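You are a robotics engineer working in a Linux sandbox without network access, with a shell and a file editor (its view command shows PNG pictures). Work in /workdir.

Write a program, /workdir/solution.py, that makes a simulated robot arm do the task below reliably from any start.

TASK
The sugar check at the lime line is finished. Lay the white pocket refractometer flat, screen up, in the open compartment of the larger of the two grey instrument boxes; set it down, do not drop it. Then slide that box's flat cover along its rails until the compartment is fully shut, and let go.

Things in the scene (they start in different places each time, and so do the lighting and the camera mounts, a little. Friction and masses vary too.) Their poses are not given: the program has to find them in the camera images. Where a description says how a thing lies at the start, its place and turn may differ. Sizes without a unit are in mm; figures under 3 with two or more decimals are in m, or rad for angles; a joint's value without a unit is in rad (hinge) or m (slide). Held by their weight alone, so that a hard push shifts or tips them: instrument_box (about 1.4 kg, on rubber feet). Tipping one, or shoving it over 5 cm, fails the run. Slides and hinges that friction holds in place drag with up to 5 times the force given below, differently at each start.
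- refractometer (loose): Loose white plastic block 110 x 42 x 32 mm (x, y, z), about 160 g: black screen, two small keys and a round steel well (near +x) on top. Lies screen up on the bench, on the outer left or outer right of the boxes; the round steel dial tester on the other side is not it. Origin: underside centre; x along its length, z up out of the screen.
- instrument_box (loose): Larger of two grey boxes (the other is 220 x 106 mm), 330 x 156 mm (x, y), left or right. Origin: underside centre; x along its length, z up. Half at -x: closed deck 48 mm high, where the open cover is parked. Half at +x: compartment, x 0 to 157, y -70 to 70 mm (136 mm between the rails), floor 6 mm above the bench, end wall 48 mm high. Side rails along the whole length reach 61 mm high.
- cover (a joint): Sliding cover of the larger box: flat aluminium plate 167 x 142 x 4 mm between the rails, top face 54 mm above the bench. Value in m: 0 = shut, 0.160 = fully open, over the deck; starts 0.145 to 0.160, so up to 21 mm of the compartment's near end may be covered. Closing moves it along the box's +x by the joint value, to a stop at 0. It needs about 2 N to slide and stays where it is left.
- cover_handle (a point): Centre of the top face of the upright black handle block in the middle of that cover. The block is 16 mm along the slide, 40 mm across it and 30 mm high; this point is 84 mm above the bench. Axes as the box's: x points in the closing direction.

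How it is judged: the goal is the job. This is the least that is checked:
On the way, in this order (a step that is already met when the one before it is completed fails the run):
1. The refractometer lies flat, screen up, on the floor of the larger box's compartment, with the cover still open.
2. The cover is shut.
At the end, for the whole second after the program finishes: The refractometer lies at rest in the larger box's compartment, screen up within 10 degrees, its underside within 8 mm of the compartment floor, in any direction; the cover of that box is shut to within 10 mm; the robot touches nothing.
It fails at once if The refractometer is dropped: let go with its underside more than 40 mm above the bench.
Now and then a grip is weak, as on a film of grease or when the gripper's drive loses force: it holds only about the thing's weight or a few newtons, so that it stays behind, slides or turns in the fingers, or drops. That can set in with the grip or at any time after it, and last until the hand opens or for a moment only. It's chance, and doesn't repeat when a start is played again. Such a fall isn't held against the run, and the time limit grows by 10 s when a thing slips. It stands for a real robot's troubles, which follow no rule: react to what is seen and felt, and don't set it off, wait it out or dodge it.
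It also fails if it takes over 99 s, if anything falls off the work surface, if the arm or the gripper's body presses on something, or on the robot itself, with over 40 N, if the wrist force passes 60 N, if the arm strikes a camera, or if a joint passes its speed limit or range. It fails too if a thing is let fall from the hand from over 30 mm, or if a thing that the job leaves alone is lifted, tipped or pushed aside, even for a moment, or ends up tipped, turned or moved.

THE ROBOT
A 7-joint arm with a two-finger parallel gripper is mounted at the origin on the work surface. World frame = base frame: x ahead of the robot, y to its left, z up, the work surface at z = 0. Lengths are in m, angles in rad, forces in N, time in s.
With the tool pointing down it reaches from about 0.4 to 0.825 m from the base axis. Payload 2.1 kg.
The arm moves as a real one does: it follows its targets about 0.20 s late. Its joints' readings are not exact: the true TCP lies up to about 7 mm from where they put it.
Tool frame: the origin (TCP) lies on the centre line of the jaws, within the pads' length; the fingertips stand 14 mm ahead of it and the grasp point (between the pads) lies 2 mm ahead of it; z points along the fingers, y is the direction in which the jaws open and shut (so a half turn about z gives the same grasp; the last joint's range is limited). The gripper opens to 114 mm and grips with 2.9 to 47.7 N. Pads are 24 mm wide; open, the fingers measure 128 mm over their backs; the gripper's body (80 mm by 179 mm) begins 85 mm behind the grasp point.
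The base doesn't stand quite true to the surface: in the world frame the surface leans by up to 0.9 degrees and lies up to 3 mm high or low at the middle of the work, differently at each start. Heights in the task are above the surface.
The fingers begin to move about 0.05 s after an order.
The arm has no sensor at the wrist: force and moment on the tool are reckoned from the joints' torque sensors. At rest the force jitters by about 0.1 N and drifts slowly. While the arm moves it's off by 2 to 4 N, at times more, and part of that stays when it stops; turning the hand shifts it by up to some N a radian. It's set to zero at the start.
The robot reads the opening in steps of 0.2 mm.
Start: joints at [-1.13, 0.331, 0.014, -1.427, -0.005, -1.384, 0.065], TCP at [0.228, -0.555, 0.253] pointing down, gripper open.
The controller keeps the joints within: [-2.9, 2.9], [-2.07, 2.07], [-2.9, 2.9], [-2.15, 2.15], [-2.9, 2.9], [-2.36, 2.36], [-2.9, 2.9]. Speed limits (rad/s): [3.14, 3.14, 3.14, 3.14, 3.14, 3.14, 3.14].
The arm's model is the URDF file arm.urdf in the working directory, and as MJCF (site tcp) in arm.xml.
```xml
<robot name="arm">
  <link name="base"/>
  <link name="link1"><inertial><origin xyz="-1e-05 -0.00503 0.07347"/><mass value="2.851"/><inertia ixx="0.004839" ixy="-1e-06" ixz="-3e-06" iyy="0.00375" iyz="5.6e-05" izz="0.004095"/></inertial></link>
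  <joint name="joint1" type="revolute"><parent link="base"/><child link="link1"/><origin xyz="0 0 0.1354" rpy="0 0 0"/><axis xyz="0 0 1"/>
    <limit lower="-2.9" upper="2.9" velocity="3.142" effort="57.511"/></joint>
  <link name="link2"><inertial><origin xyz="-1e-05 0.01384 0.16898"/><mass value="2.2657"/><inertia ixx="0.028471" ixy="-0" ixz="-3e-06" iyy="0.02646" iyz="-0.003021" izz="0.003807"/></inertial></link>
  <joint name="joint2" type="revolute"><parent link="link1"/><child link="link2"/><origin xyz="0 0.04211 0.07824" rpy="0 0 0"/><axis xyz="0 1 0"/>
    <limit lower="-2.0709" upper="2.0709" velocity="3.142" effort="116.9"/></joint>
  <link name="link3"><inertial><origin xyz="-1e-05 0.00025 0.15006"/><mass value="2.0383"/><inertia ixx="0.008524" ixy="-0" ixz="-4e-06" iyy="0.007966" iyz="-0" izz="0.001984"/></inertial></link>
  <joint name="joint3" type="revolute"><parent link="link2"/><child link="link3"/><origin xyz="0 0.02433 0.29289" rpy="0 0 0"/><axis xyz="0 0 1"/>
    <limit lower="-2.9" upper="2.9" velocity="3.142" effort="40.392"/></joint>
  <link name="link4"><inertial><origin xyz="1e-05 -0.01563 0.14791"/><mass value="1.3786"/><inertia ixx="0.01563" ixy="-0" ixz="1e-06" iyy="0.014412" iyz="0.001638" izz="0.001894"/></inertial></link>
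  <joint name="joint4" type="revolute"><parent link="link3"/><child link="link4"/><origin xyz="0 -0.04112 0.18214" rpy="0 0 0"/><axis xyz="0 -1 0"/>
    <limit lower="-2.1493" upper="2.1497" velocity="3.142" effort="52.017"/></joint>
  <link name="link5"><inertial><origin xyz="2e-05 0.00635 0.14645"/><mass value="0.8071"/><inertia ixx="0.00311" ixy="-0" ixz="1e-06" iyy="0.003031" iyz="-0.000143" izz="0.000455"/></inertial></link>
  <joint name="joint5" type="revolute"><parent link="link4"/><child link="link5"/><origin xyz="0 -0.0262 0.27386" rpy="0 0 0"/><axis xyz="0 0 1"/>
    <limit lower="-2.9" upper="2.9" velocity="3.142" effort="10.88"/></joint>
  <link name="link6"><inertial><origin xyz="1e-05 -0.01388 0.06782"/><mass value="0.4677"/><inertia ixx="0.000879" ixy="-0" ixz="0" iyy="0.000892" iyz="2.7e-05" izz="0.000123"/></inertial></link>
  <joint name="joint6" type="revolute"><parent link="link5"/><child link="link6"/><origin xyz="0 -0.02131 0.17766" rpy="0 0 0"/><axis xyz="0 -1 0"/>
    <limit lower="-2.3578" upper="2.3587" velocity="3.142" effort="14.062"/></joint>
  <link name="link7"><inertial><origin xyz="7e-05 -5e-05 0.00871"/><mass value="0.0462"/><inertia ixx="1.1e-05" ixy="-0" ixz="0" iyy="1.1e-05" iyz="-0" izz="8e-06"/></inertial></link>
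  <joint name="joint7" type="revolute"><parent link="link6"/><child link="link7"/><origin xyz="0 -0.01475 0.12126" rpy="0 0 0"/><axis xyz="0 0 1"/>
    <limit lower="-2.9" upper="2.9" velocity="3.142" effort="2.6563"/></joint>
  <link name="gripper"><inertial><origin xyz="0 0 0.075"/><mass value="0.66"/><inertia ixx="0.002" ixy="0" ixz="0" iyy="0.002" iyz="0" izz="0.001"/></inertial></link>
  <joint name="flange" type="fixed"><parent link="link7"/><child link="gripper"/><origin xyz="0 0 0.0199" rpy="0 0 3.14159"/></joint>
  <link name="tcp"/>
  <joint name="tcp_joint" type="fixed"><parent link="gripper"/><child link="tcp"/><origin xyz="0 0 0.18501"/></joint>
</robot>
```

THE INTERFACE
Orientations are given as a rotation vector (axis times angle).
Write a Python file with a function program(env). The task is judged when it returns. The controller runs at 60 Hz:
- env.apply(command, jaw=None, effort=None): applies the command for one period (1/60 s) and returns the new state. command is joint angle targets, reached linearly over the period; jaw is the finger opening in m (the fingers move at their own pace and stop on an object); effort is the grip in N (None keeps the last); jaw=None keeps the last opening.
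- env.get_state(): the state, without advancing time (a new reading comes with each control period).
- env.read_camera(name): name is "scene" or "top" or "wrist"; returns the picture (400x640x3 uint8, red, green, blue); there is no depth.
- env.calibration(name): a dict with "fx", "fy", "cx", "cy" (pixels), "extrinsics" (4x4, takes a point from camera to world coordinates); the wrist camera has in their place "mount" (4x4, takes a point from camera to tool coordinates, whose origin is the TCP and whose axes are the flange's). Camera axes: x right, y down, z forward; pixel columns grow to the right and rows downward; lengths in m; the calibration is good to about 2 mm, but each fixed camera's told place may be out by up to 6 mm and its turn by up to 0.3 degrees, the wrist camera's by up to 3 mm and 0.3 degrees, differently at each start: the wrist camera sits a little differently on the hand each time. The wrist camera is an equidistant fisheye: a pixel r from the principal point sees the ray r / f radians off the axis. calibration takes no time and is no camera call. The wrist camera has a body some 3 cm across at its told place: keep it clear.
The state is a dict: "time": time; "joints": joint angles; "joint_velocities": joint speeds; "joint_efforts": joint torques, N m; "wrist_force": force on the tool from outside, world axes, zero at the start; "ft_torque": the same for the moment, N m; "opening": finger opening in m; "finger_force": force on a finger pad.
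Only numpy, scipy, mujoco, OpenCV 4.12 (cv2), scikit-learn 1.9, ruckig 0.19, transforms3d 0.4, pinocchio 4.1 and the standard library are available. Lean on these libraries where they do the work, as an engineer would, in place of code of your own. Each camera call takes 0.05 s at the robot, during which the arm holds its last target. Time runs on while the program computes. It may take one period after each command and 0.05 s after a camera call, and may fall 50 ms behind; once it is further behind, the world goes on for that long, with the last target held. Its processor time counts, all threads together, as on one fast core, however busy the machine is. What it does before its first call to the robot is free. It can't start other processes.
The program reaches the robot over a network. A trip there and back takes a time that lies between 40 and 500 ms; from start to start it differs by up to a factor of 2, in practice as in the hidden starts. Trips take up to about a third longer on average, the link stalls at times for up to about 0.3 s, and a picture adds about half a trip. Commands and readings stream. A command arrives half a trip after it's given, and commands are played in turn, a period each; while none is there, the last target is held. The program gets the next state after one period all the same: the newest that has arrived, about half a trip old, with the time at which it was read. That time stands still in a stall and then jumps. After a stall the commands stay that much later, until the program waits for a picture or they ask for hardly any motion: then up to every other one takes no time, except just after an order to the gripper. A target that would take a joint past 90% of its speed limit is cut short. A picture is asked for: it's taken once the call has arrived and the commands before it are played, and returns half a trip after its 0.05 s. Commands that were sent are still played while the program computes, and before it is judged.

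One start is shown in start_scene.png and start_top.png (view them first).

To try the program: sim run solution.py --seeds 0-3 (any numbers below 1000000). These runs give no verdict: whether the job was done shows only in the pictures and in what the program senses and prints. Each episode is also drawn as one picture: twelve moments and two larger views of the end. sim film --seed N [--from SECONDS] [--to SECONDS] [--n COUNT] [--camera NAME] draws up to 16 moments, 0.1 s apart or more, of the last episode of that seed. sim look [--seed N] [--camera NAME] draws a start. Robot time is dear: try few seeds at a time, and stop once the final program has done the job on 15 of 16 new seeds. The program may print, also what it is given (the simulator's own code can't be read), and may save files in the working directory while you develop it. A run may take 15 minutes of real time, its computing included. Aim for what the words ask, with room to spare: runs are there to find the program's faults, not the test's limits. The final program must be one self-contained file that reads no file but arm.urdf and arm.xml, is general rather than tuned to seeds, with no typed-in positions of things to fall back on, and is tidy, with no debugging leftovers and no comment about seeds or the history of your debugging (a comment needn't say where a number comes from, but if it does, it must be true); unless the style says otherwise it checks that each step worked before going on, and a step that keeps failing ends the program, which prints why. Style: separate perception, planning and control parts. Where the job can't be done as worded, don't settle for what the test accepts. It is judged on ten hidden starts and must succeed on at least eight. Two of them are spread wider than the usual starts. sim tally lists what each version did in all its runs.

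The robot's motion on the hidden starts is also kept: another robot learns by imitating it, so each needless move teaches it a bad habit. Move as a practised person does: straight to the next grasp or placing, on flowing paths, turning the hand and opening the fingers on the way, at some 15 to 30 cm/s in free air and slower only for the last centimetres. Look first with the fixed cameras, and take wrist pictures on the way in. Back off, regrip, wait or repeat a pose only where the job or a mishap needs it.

View /workdir/start_scene.png

View /workdir/start_top.png

```bash
cd /workdir; ls -la; cat arm.xml; sim --help; nproc; python3 --version
```

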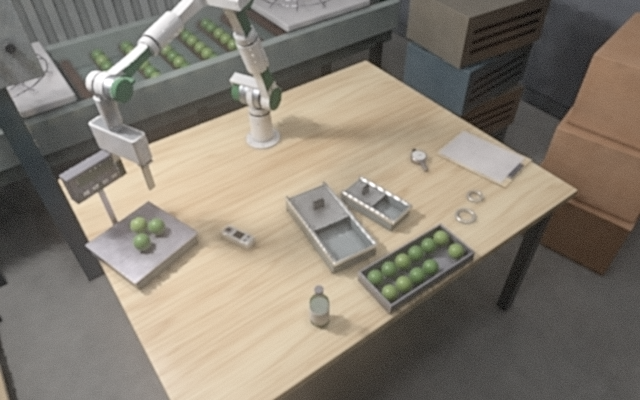

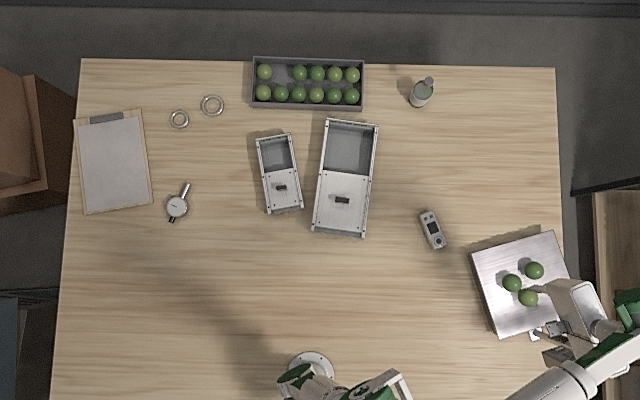

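```text
total 756
drwxr-xr-x  3 agent agent   4096 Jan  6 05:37 .
drwxr-xr-x 23 root  root    4096 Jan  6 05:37 ..
-rw-r--r--  1 agent agent   3466 Jan  1  1970 arm.urdf
-rw-r--r--  1 agent agent   2408 Jan  1  1970 arm.xml
drwxr-xr-x  2 agent agent   4096 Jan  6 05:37 pics
-rw-r--r--  1 agent agent 383535 Jan  1  1970 start_scene.png
-rw-r--r--  1 agent agent 366856 Jan  1  1970 start_top.png
<mujoco model="arm">
  <compiler angle="radian" eulerseq="XYZ"/>
  <worldbody>
    <body name="link1" pos="0 0 0.1354" euler="0 0 0">
      <joint name="joint1" axis="0 0 1" range="-2.9 2.9" armature="0.282"/>
      <inertial pos="-1e-05 -0.00503 0.07347" mass="2.851" fullinertia="0.004839 0.00375 0.004095 -1e-06 -3e-06 5.6e-05"/>
      <body name="link2" pos="0 0.04211 0.07824" euler="0 0 0">
        <joint name="joint2" axis="0 1 0" range="-2.0709 2.0709" armature="0.573"/>
        <inertial pos="-1e-05 0.01384 0.16898" mass="2.2657" fullinertia="0.028471 0.02646 0.003807 -0 -3e-06 -0.003021"/>
        <body name="link3" pos="0 0.02433 0.29289" euler="0 0 0">
          <joint name="joint3" axis="0 0 1" range="-2.9 2.9" armature="0.123"/>
          <inertial pos="-1e-05 0.00025 0.15006" mass="2.0383" fullinertia="0.008524 0.007966 0.001984 -0 -4e-06 -0"/>
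          <body name="link4" pos="0 -0.04112 0.18214" euler="0 0 0">
            <joint name="joint4" axis="0 -1 0" range="-2.1493 2.1497" armature="0.134"/>
            <inertial pos="1e-05 -0.01563 0.14791" mass="1.3786" fullinertia="0.01563 0.014412 0.001894 -0 1e-06 0.001638"/>
            <body name="link5" pos="0 -0.0262 0.27386" euler="0 0 0">
              <joint name="joint5" axis="0 0 1" range="-2.9 2.9" armature="0.0207"/>
              <inertial pos="2e-05 0.00635 0.14645" mass="0.8071" fullinertia="0.00311 0.003031 0.000455 -0 1e-06 -0.000143"/>
              <body name="link6" pos="0 -0.02131 0.17766" euler="0 0 0">
                <joint name="joint6" axis="0 -1 0" range="-2.3578 2.3587" armature="0.0204"/>
                <inertial pos="1e-05 -0.01388 0.06782" mass="0.4677" fullinertia="0.000879 0.000892 0.000123 -0 0 2.7e-05"/>
                <body name="link7" pos="0 -0.01475 0.12126" euler="0 0 0">
                  <joint name="joint7" axis="0 0 1" range="-2.9 2.9" armature="0.00213"/>
                  <inertial pos="7e-05 -5e-05 0.00871" mass="0.0462" fullinertia="1.1e-05 1.1e-05 8e-06 -0 0 -0"/>
                  <body name="gripper" pos="0 0 0.0199" euler="0 0 3.14159">
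                    <inertial pos="0 0 0.075" mass="0.66" diaginertia="0.002 0.002 0.001"/>
                    <site name="tcp" pos="0 0 0.18501"/>
                  </body>
                </body>
              </body>
            </body>
          </body>
        </body>
      </body>
    </body>
  </worldbody>
</mujoco>usage: sim [-h] {run,look,film,tally} ...

positional arguments:
  {run,look,film,tally}

options:
  -h, --help            show this help message and exit
4
Python 3.13.15
```

```bash
cd /workdir; sim run --help; sim look --help; sim film --help; sim tally --help; ls pics; for s in 0 1 2 3 4 5; do sim look --seed $s --camera top; done; sim look --seed 0 --camera wrist; ls pics
```

```text
usage: sim run [-h] [--seeds SEEDS] [--film] program

positional arguments:
  program

options:
  -h, --help     show this help message and exit
  --seeds SEEDS
  --film
usage: sim look [-h] [--seed SEED] [--camera CAMERA]

options:
  -h, --help       show this help message and exit
  --seed SEED
  --camera CAMERA
usage: sim film [-h] [--seed SEED] [--from START] [--to STOP] [--n N]
                [--camera CAMERA]

options:
  -h, --help       show this help message and exit
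  --seed SEED
  --from START
  --to STOP
  --n N
  --camera CAMERA
usage: sim tally [-h] [program]

positional arguments:
  program

options:
  -h, --help  show this help message and exit
picture: /workdir/pics/look_1.png
picture: /workdir/pics/look_2.png
picture: /workdir/pics/look_3.png
picture: /workdir/pics/look_4.png
picture: /workdir/pics/look_5.png
picture: /workdir/pics/look_6.png
picture: /workdir/pics/look_7.png
look_1.png
look_2.png
look_3.png
look_4.png
look_5.png
look_6.png
look_7.png
```

```bash
cd /workdir; python3 -c "
import cv2,numpy as np
im=[cv2.imread(f'pics/look_{i}.png') for i in range(1,7)]
print(im[0].shape)
cv2.imwrite('m.png',np.vstack([np.hstack(im[i:i+2]) for i in (0,2,4)]))"
```

View /workdir/m.png

View /workdir/pics/look_7.png

```text
(400, 640, 3)
```

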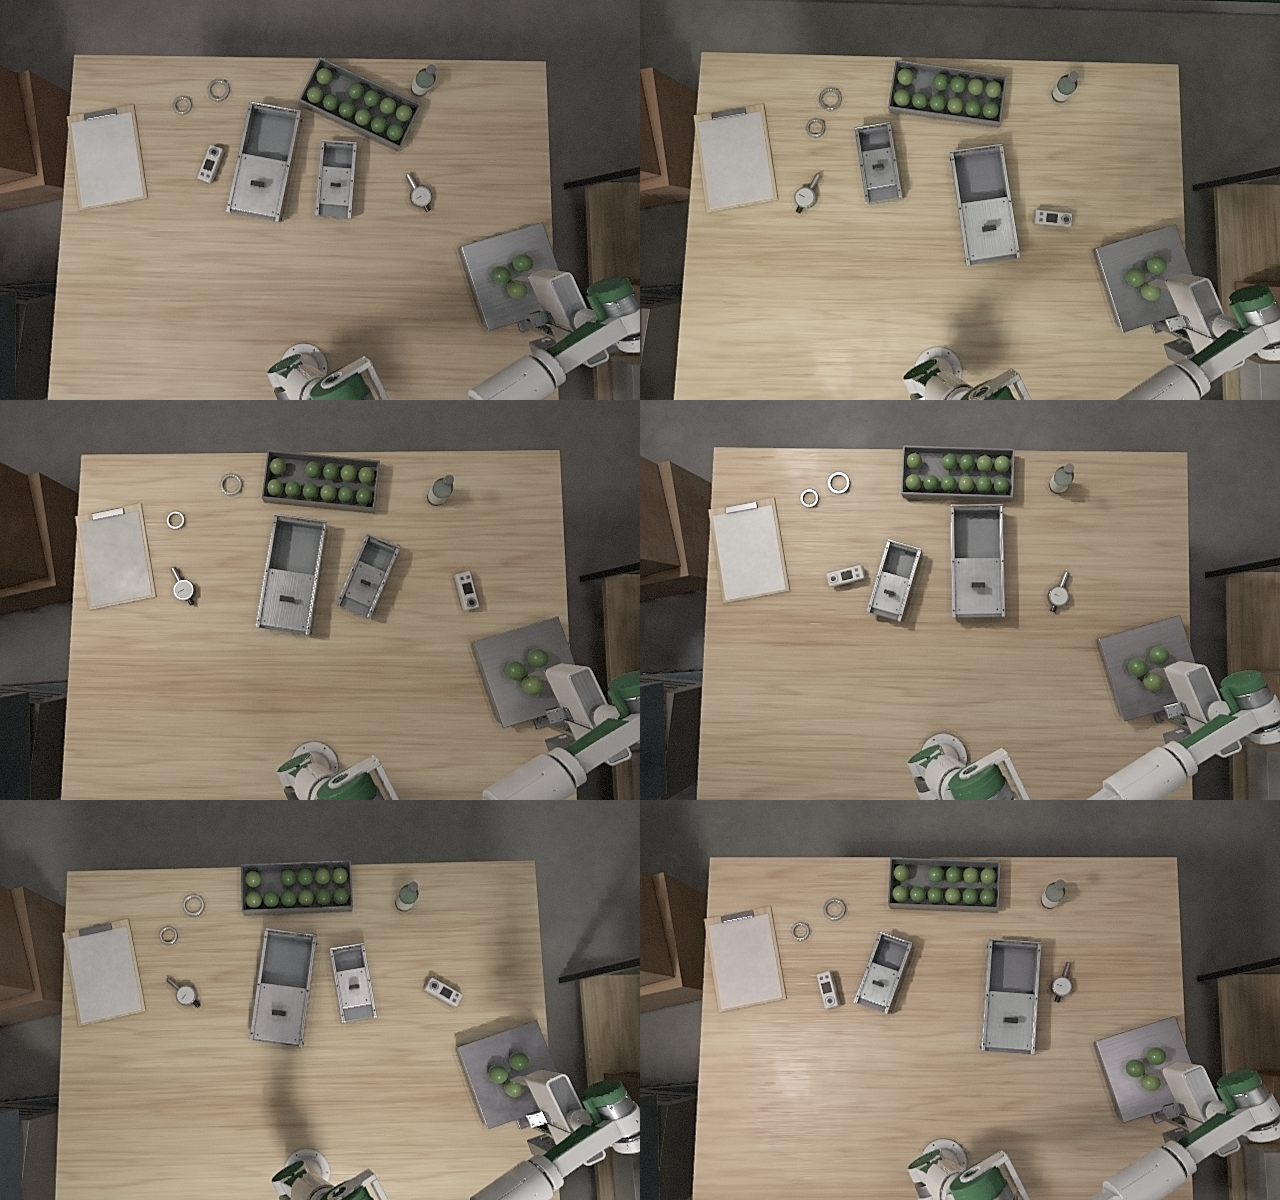

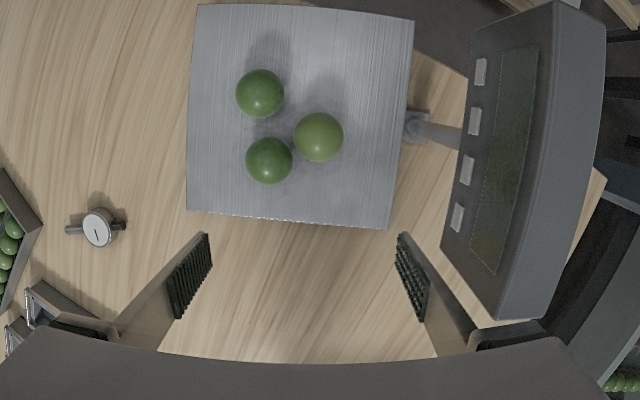

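```bash
cd /workdir; mkdir -p data; cat > cap.py <<'E'
import numpy as np, pickle, time, os
def program(env):
    d={'cal':{n:env.calibration(n) for n in('top','scene','wrist')}}
    print(env.get_state())
    for n in('top','scene','wrist'):
        d[n]=env.read_camera(n); print(n,env.get_state()['time'])
    d['state']=env.get_state()
    np.set_printoptions(precision=4,suppress=True)
    print(d['cal'])
    k=len(os.listdir('/workdir/data'))
    pickle.dump(d,open(f'/workdir/data/start_{k}_{time.time_ns()%100000}.pkl','wb'))
E
sim run cap.py --seeds 0-1; ls data pics
```

```text
seed 0: ran (2.45 s)
  peaks (forces smoothed over 0.04 s; joint_speed as a share of its limit): {'wrist_N': 0.14, 'joint_speed': 0.0}
  printed:
    {'time': 0.0, 'joints': array([-1.12848004,  0.33059144,  0.01728932, -1.43148457, -0.00455923,
           -1.38364496,  0.06668537]), 'joint_velocities': array([-7.57959979e-03, -1.28959075e-03, -1.86007904e-03, -3.39683682e-04,
            2.69002529e-05,  3.16258039e-03,  2.88355644e-03]), 'joint_efforts': array([-1.68810300e-02, -2.37851112e+01, -9.36933344e-01,  1.00816042e+01,
           -6.18598531e-01, -2.70469649e-01,  2.74314144e-02]), 'wrist_force': array([0., 0., 0.]), 'ft_torque': array([-0.00298378, -0.00193002, -0.00448808]), 'finger_force': 0.0, 'opening': 0.11356000000000001}
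    top 0.275
    scene 0.6583
    wrist 1.0417
    {'top': {'fx': 401.4389911912142, 'fy': 401.4389911912142, 'cx': 324.34032486297014, 'cy': 197.79419856711667, 'extrinsics': array([[ 0.0111, -0.9958,  0.091 ,  0.3906],
           [-0.9999, -0.0102,  0.0099, -0.0669],
           [-0.0089, -0.0911, -0.9958,  1.231 ],
           [ 0.    ,  0.    ,  0.    ,  1.    ]])}, 'scene': {'fx': 490.013118699104, 'fy': 490.013118699104, 'cx': 325.117942275513, 'cy': 200.97305330821447, 'extrinsics': array([[ 0.5832,  0.5555, -0.5927,  1.4679],
           [ 0.8123, -0.3882,  0.4353, -0.7783],
           [ 0.0117, -0.7353, -0.6776,  1.1986],
           [ 0.    ,  0.    ,  0.    ,  1.    ]])}, 'wrist': {'fx': 328.25676492163916, 'fy': 328.25676492163916, 'cx': 321.3262242939219, 'cy': 196.1153736653803, 'mount': array([[ 0.0001, -0.9599, -0.2803,  0.0845],
           [ 1.    ,  0.    ,  0.0001,  0.0123],
           [-0.0001, -0.2803,  0.9599, -0.1652],
           [ 0.    ,  0.    ,  0.    ,  1.    ]])}}
seed 1: ran (2.45 s)
  peaks (forces smoothed over 0.04 s; joint_speed as a share of its limit): {'wrist_N': 0.32, 'joint_speed': 0.01}
  printed:
    {'time': 0.0, 'joints': array([-1.13111331e+00,  3.30620650e-01,  1.71716364e-02, -1.43152177e+00,
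           -8.90640756e-05, -1.38366327e+00,  6.51619964e-02]), 'joint_velocities': array([ 0.00078393, -0.00020419,  0.00203118,  0.00222952,  0.00382645,
           -0.00018015,  0.00437859]), 'joint_efforts': array([  0.43652901, -23.89545204,  -0.56092595,  10.10027089,
            -0.35004836,  -0.25397521,   0.03053552]), 'wrist_force': array([0., 0., 0.]), 'ft_torque': array([ 0.00442889, -0.01013309,  0.00299798]), 'finger_force': 0.0, 'opening': 0.11356000000000001}
    top 0.275
    scene 0.6583
    wrist 1.0417
    {'top': {'fx': 401.4389911912142, 'fy': 401.4389911912142, 'cx': 324.34032486297014, 'cy': 197.79419856711667, 'extrinsics': array([[ 0.0146, -0.9965,  0.0821,  0.4047],
           [-0.9996, -0.0167, -0.0248, -0.0349],
           [ 0.026 , -0.0817, -0.9963,  1.2114],
           [ 0.    ,  0.    ,  0.    ,  1.    ]])}, 'scene': {'fx': 490.013118699104, 'fy': 490.013118699104, 'cx': 325.117942275513, 'cy': 200.97305330821447, 'extrinsics': array([[ 0.5997,  0.5454, -0.5855,  1.4666],
           [ 0.7999, -0.4285,  0.4202, -0.7465],
           [-0.0217, -0.7203, -0.6933,  1.1911],
           [ 0.    ,  0.    ,  0.    ,  1.    ]])}, 'wrist': {'fx': 328.25676492163916, 'fy': 328.25676492163916, 'cx': 321.3262242939219, 'cy': 196.1153736653803, 'mount': array([[ 0.0001, -0.9599, -0.2803,  0.0845],
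           [ 1.    ,  0.    ,  0.0001,  0.0123],
           [-0.0001, -0.2803,  0.9599, -0.1652],
           [ 0.    ,  0.    ,  0.    ,  1.    ]])}}
2 run
data:
start_0_1283.pkl
start_1_62313.pkl

pics:
look_1.png
look_2.png
look_3.png
look_4.png
look_5.png
look_6.png
look_7.png
```

```bash
cd /workdir; python3 -c "
import cv2,numpy as np,pickle,glob
out=[]
for f in sorted(glob.glob('data/start*')):
    d=pickle.load(open(f,'rb'))
    a=cv2.resize(d['top'][80:280,160:460,::-1],None,fx=3,fy=3,interpolation=cv2.INTER_CUBIC)
    b=cv2.resize(d['scene'][110:310,190:490,::-1],None,fx=3,fy=3,interpolation=cv2.INTER_CUBIC)
    out.append(np.hstack([a,b]))
cv2.imwrite('m.png',np.vstack(out))"
```

View /workdir/m.png

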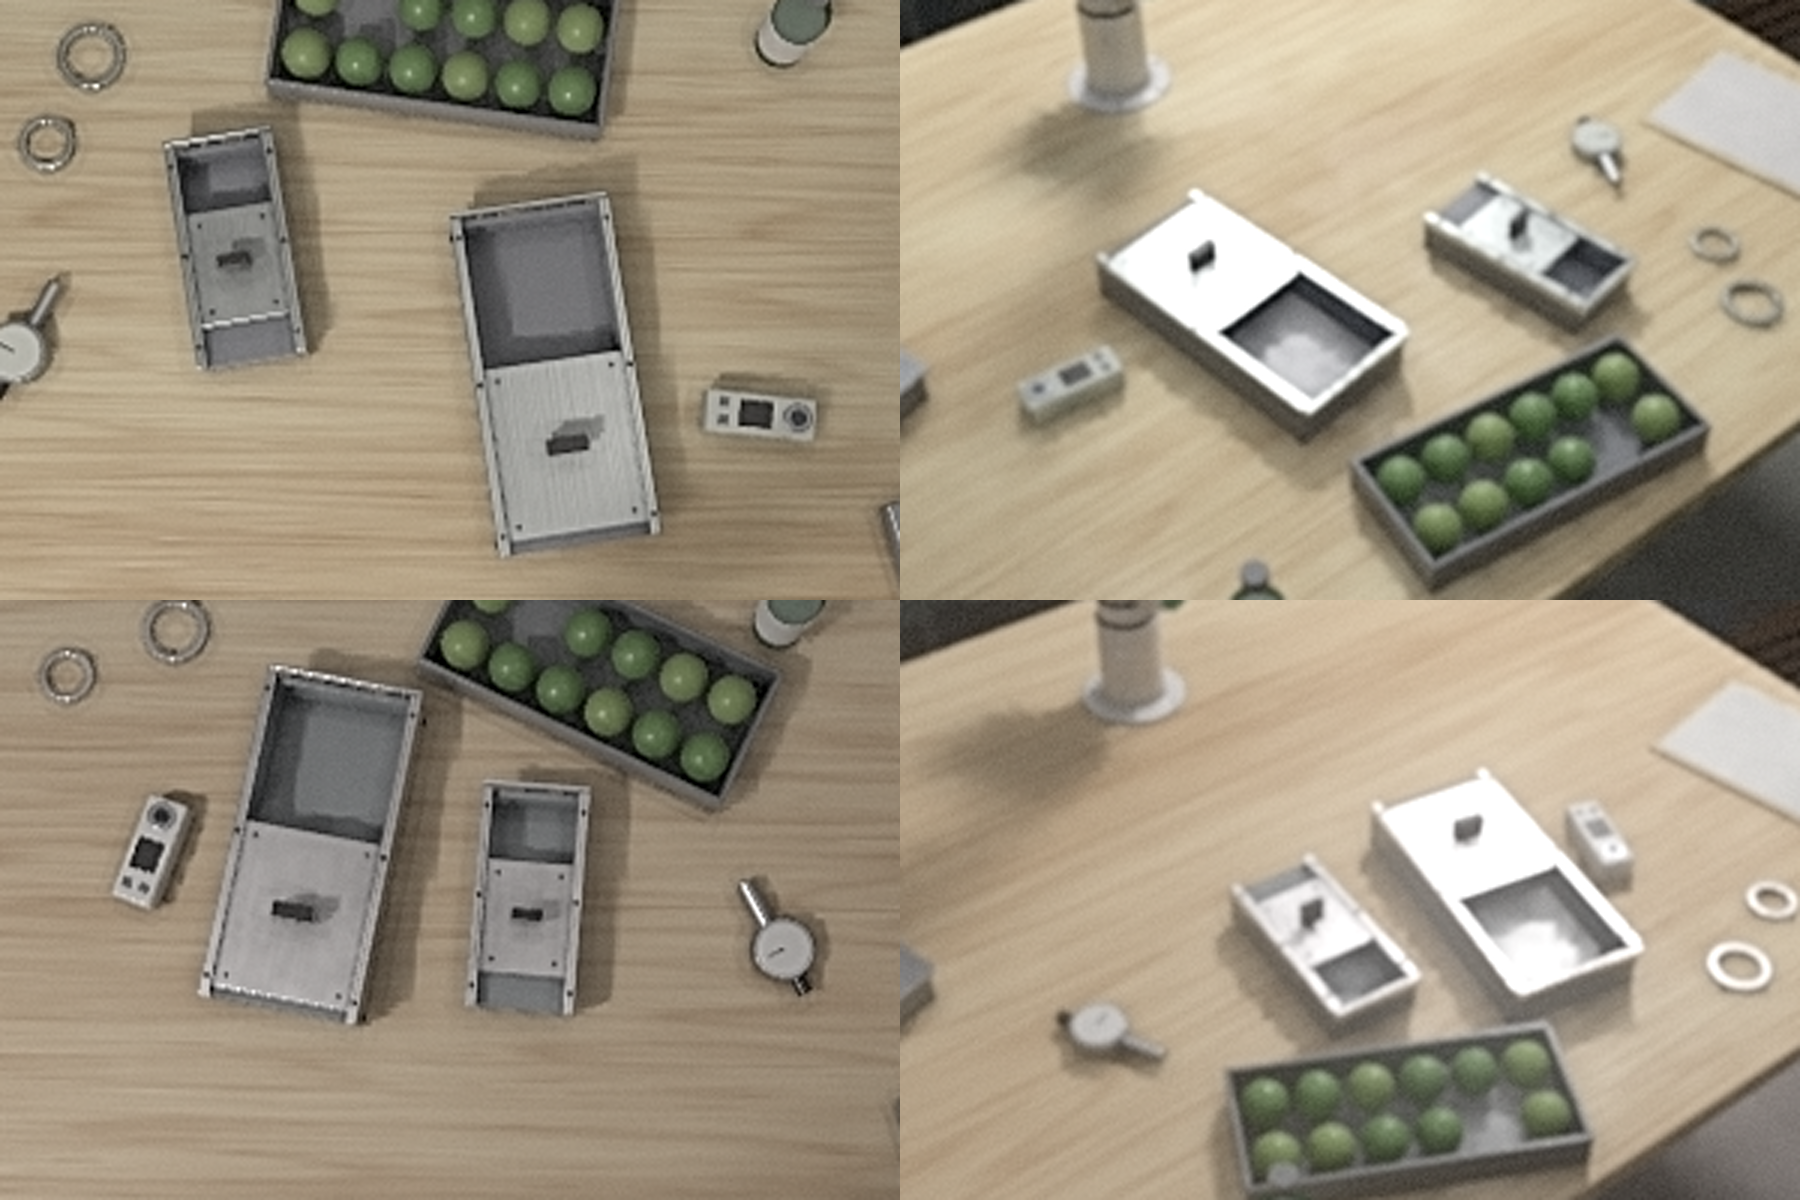

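```bash
cd /workdir; cat > explore.py <<'E'
import numpy as np, pickle, mujoco, os
from scipy.spatial.transform import Rotation as Rot
m=mujoco.MjModel.from_xml_path('arm.xml'); d=mujoco.MjData(m)
def fk(q):
    d.qpos[:]=q; mujoco.mj_kinematics(m,d); T=np.eye(4); T[:3,3]=d.site_xpos[0]; T[:3,:3]=d.site_xmat[0].reshape(3,3); return T
def ik(p,q):
    R=Rot.from_euler('ZX',[p[3],np.pi]).as_matrix(); q=q.copy(); J=np.zeros((6,7))
    for _ in range(3):
        T=fk(q); mujoco.mj_comPos(m,d); mujoco.mj_jacSite(m,d,J[:3],J[3:],0); J[:,2]=0
        e=np.r_[p[:3]-T[:3,3],Rot.from_matrix(R@T[:3,:3].T).as_rotvec()]
        q+=J.T@np.linalg.solve(J@J.T+1e-6*np.eye(6),e)
    return q
def program(env):
    print(os.getcwd(), globals().get('__file__'))
    cal={n:env.calibration(n) for n in('top','scene','wrist')}
    log=[];pics=[]
    s=env.get_state(); q=s['joints'].copy(); T=fk(q); p=np.r_[T[:3,3],np.arctan2(T[1,0],T[0,0])]; print(p)
    def pic(n,tag):
        a=env.get_state(); im=env.read_camera(n); pics.append(dict(cam=n,tag=tag,im=im,before=a,after=env.get_state(),i=len(log)))
    def back(u,v,z):
        c=cal['top'];E=c['extrinsics'];r=E[:3,:3]@[(u-c['cx'])/c['fx'],(v-c['cy'])/c['fy'],1];return E[:3,3]+r*(z-E[2,3])/r[2]
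    def go(t,v=.25,jaw=None,eff=None,hold=0):
        nonlocal p,q
        t=np.array(t,float);n=int(max(np.linalg.norm(t[:3]-p[:3])/v,abs(t[3]-p[3])/1.2)*60)+2
        P=np.linspace(p,t,n);w=np.hanning(27);w/=w.sum()
        P=np.vstack([[p]*26,P,[t]*(26+hold)]);P=np.stack([np.convolve(P[:,k],w,'valid') for k in range(4)],1)
        for x in P:
            q=ik(x,q);log.append((x,q.copy(),env.apply(q,jaw,eff)))
        p=t
    pic('top','start');pic('wrist','start')
    a=back(160+724/3,80+410/3,.032);b=back(160+797/3,80+416/3,.032);r=back(160+760/3,80+413/3,.032)
    yaw=np.arctan2(*(b-a)[1::-1]);print(r,yaw)
    h=back(160+568/3,80+443/3,.084);c=back(160+541/3,80+286/3,.054);by=np.arctan2(*(c-h)[1::-1]);print(h,c,by)
    go([r[0],r[1],.14,yaw],jaw=.08);pic('wrist','hover_moving');pic('wrist','hover')
    go([r[0],r[1],.07,yaw],hold=15);pic('wrist','low')
    go([r[0],r[1],.028,yaw],v=.08,hold=15);pic('wrist','at')
    go(p,jaw=0.0,eff=25,hold=40);pic('wrist','held')
    go([r[0],r[1],.14,yaw]);go([c[0],c[1],.14,by-np.pi/2],hold=15);pic('wrist','box');pic('scene','box');pic('top','box')
    go([r[0],r[1],.14,yaw]);go([r[0],r[1],.033,yaw]);go([r[0],r[1],.025,yaw],v=.01,hold=40)
    go(p,jaw=.07,hold=20);go([r[0],r[1],.14,yaw])
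    go([c[0],c[1],.12,by-np.pi/2],jaw=0,hold=15);pic('wrist','boxempty')
    go([h[0],h[1],.12,by-np.pi/2],jaw=0,hold=15);pic('wrist','handle');pic('scene','handle')
    go([h[0],h[1],.12,by],jaw=.06,hold=15);pic('wrist','handle2')
    pickle.dump(dict(cal=cal,log=log,pics=pics),open('data/explore1.pkl','wb'))
E
sim run explore.py --seeds 1; ls pics run* 
```

```text
seed 1: ran (25.47 s)
  peaks (forces smoothed over 0.04 s; joint_speed as a share of its limit): {'wrist_N': 12.24, 'joint_speed': 0.39}
  printed:
    /workdir /workdir/explore.py
    [ 0.22955403 -0.55256324  0.25035857 -1.17999073]
    [ 0.44739537 -0.328031    0.032     ] -1.6369080911534148
    [ 0.4146703  -0.13433009  0.084     ] [ 0.566423  -0.1092893  0.054    ] 0.16353688491675528
seed 1 drawn, picture: /workdir/pics/film_3_1.png
1 run
pics:
film_3_1.png
look_1.png
look_2.png
look_3.png
look_4.png
look_5.png
look_6.png
look_7.png
ls: cannot access 'run*': No such file or directory
```

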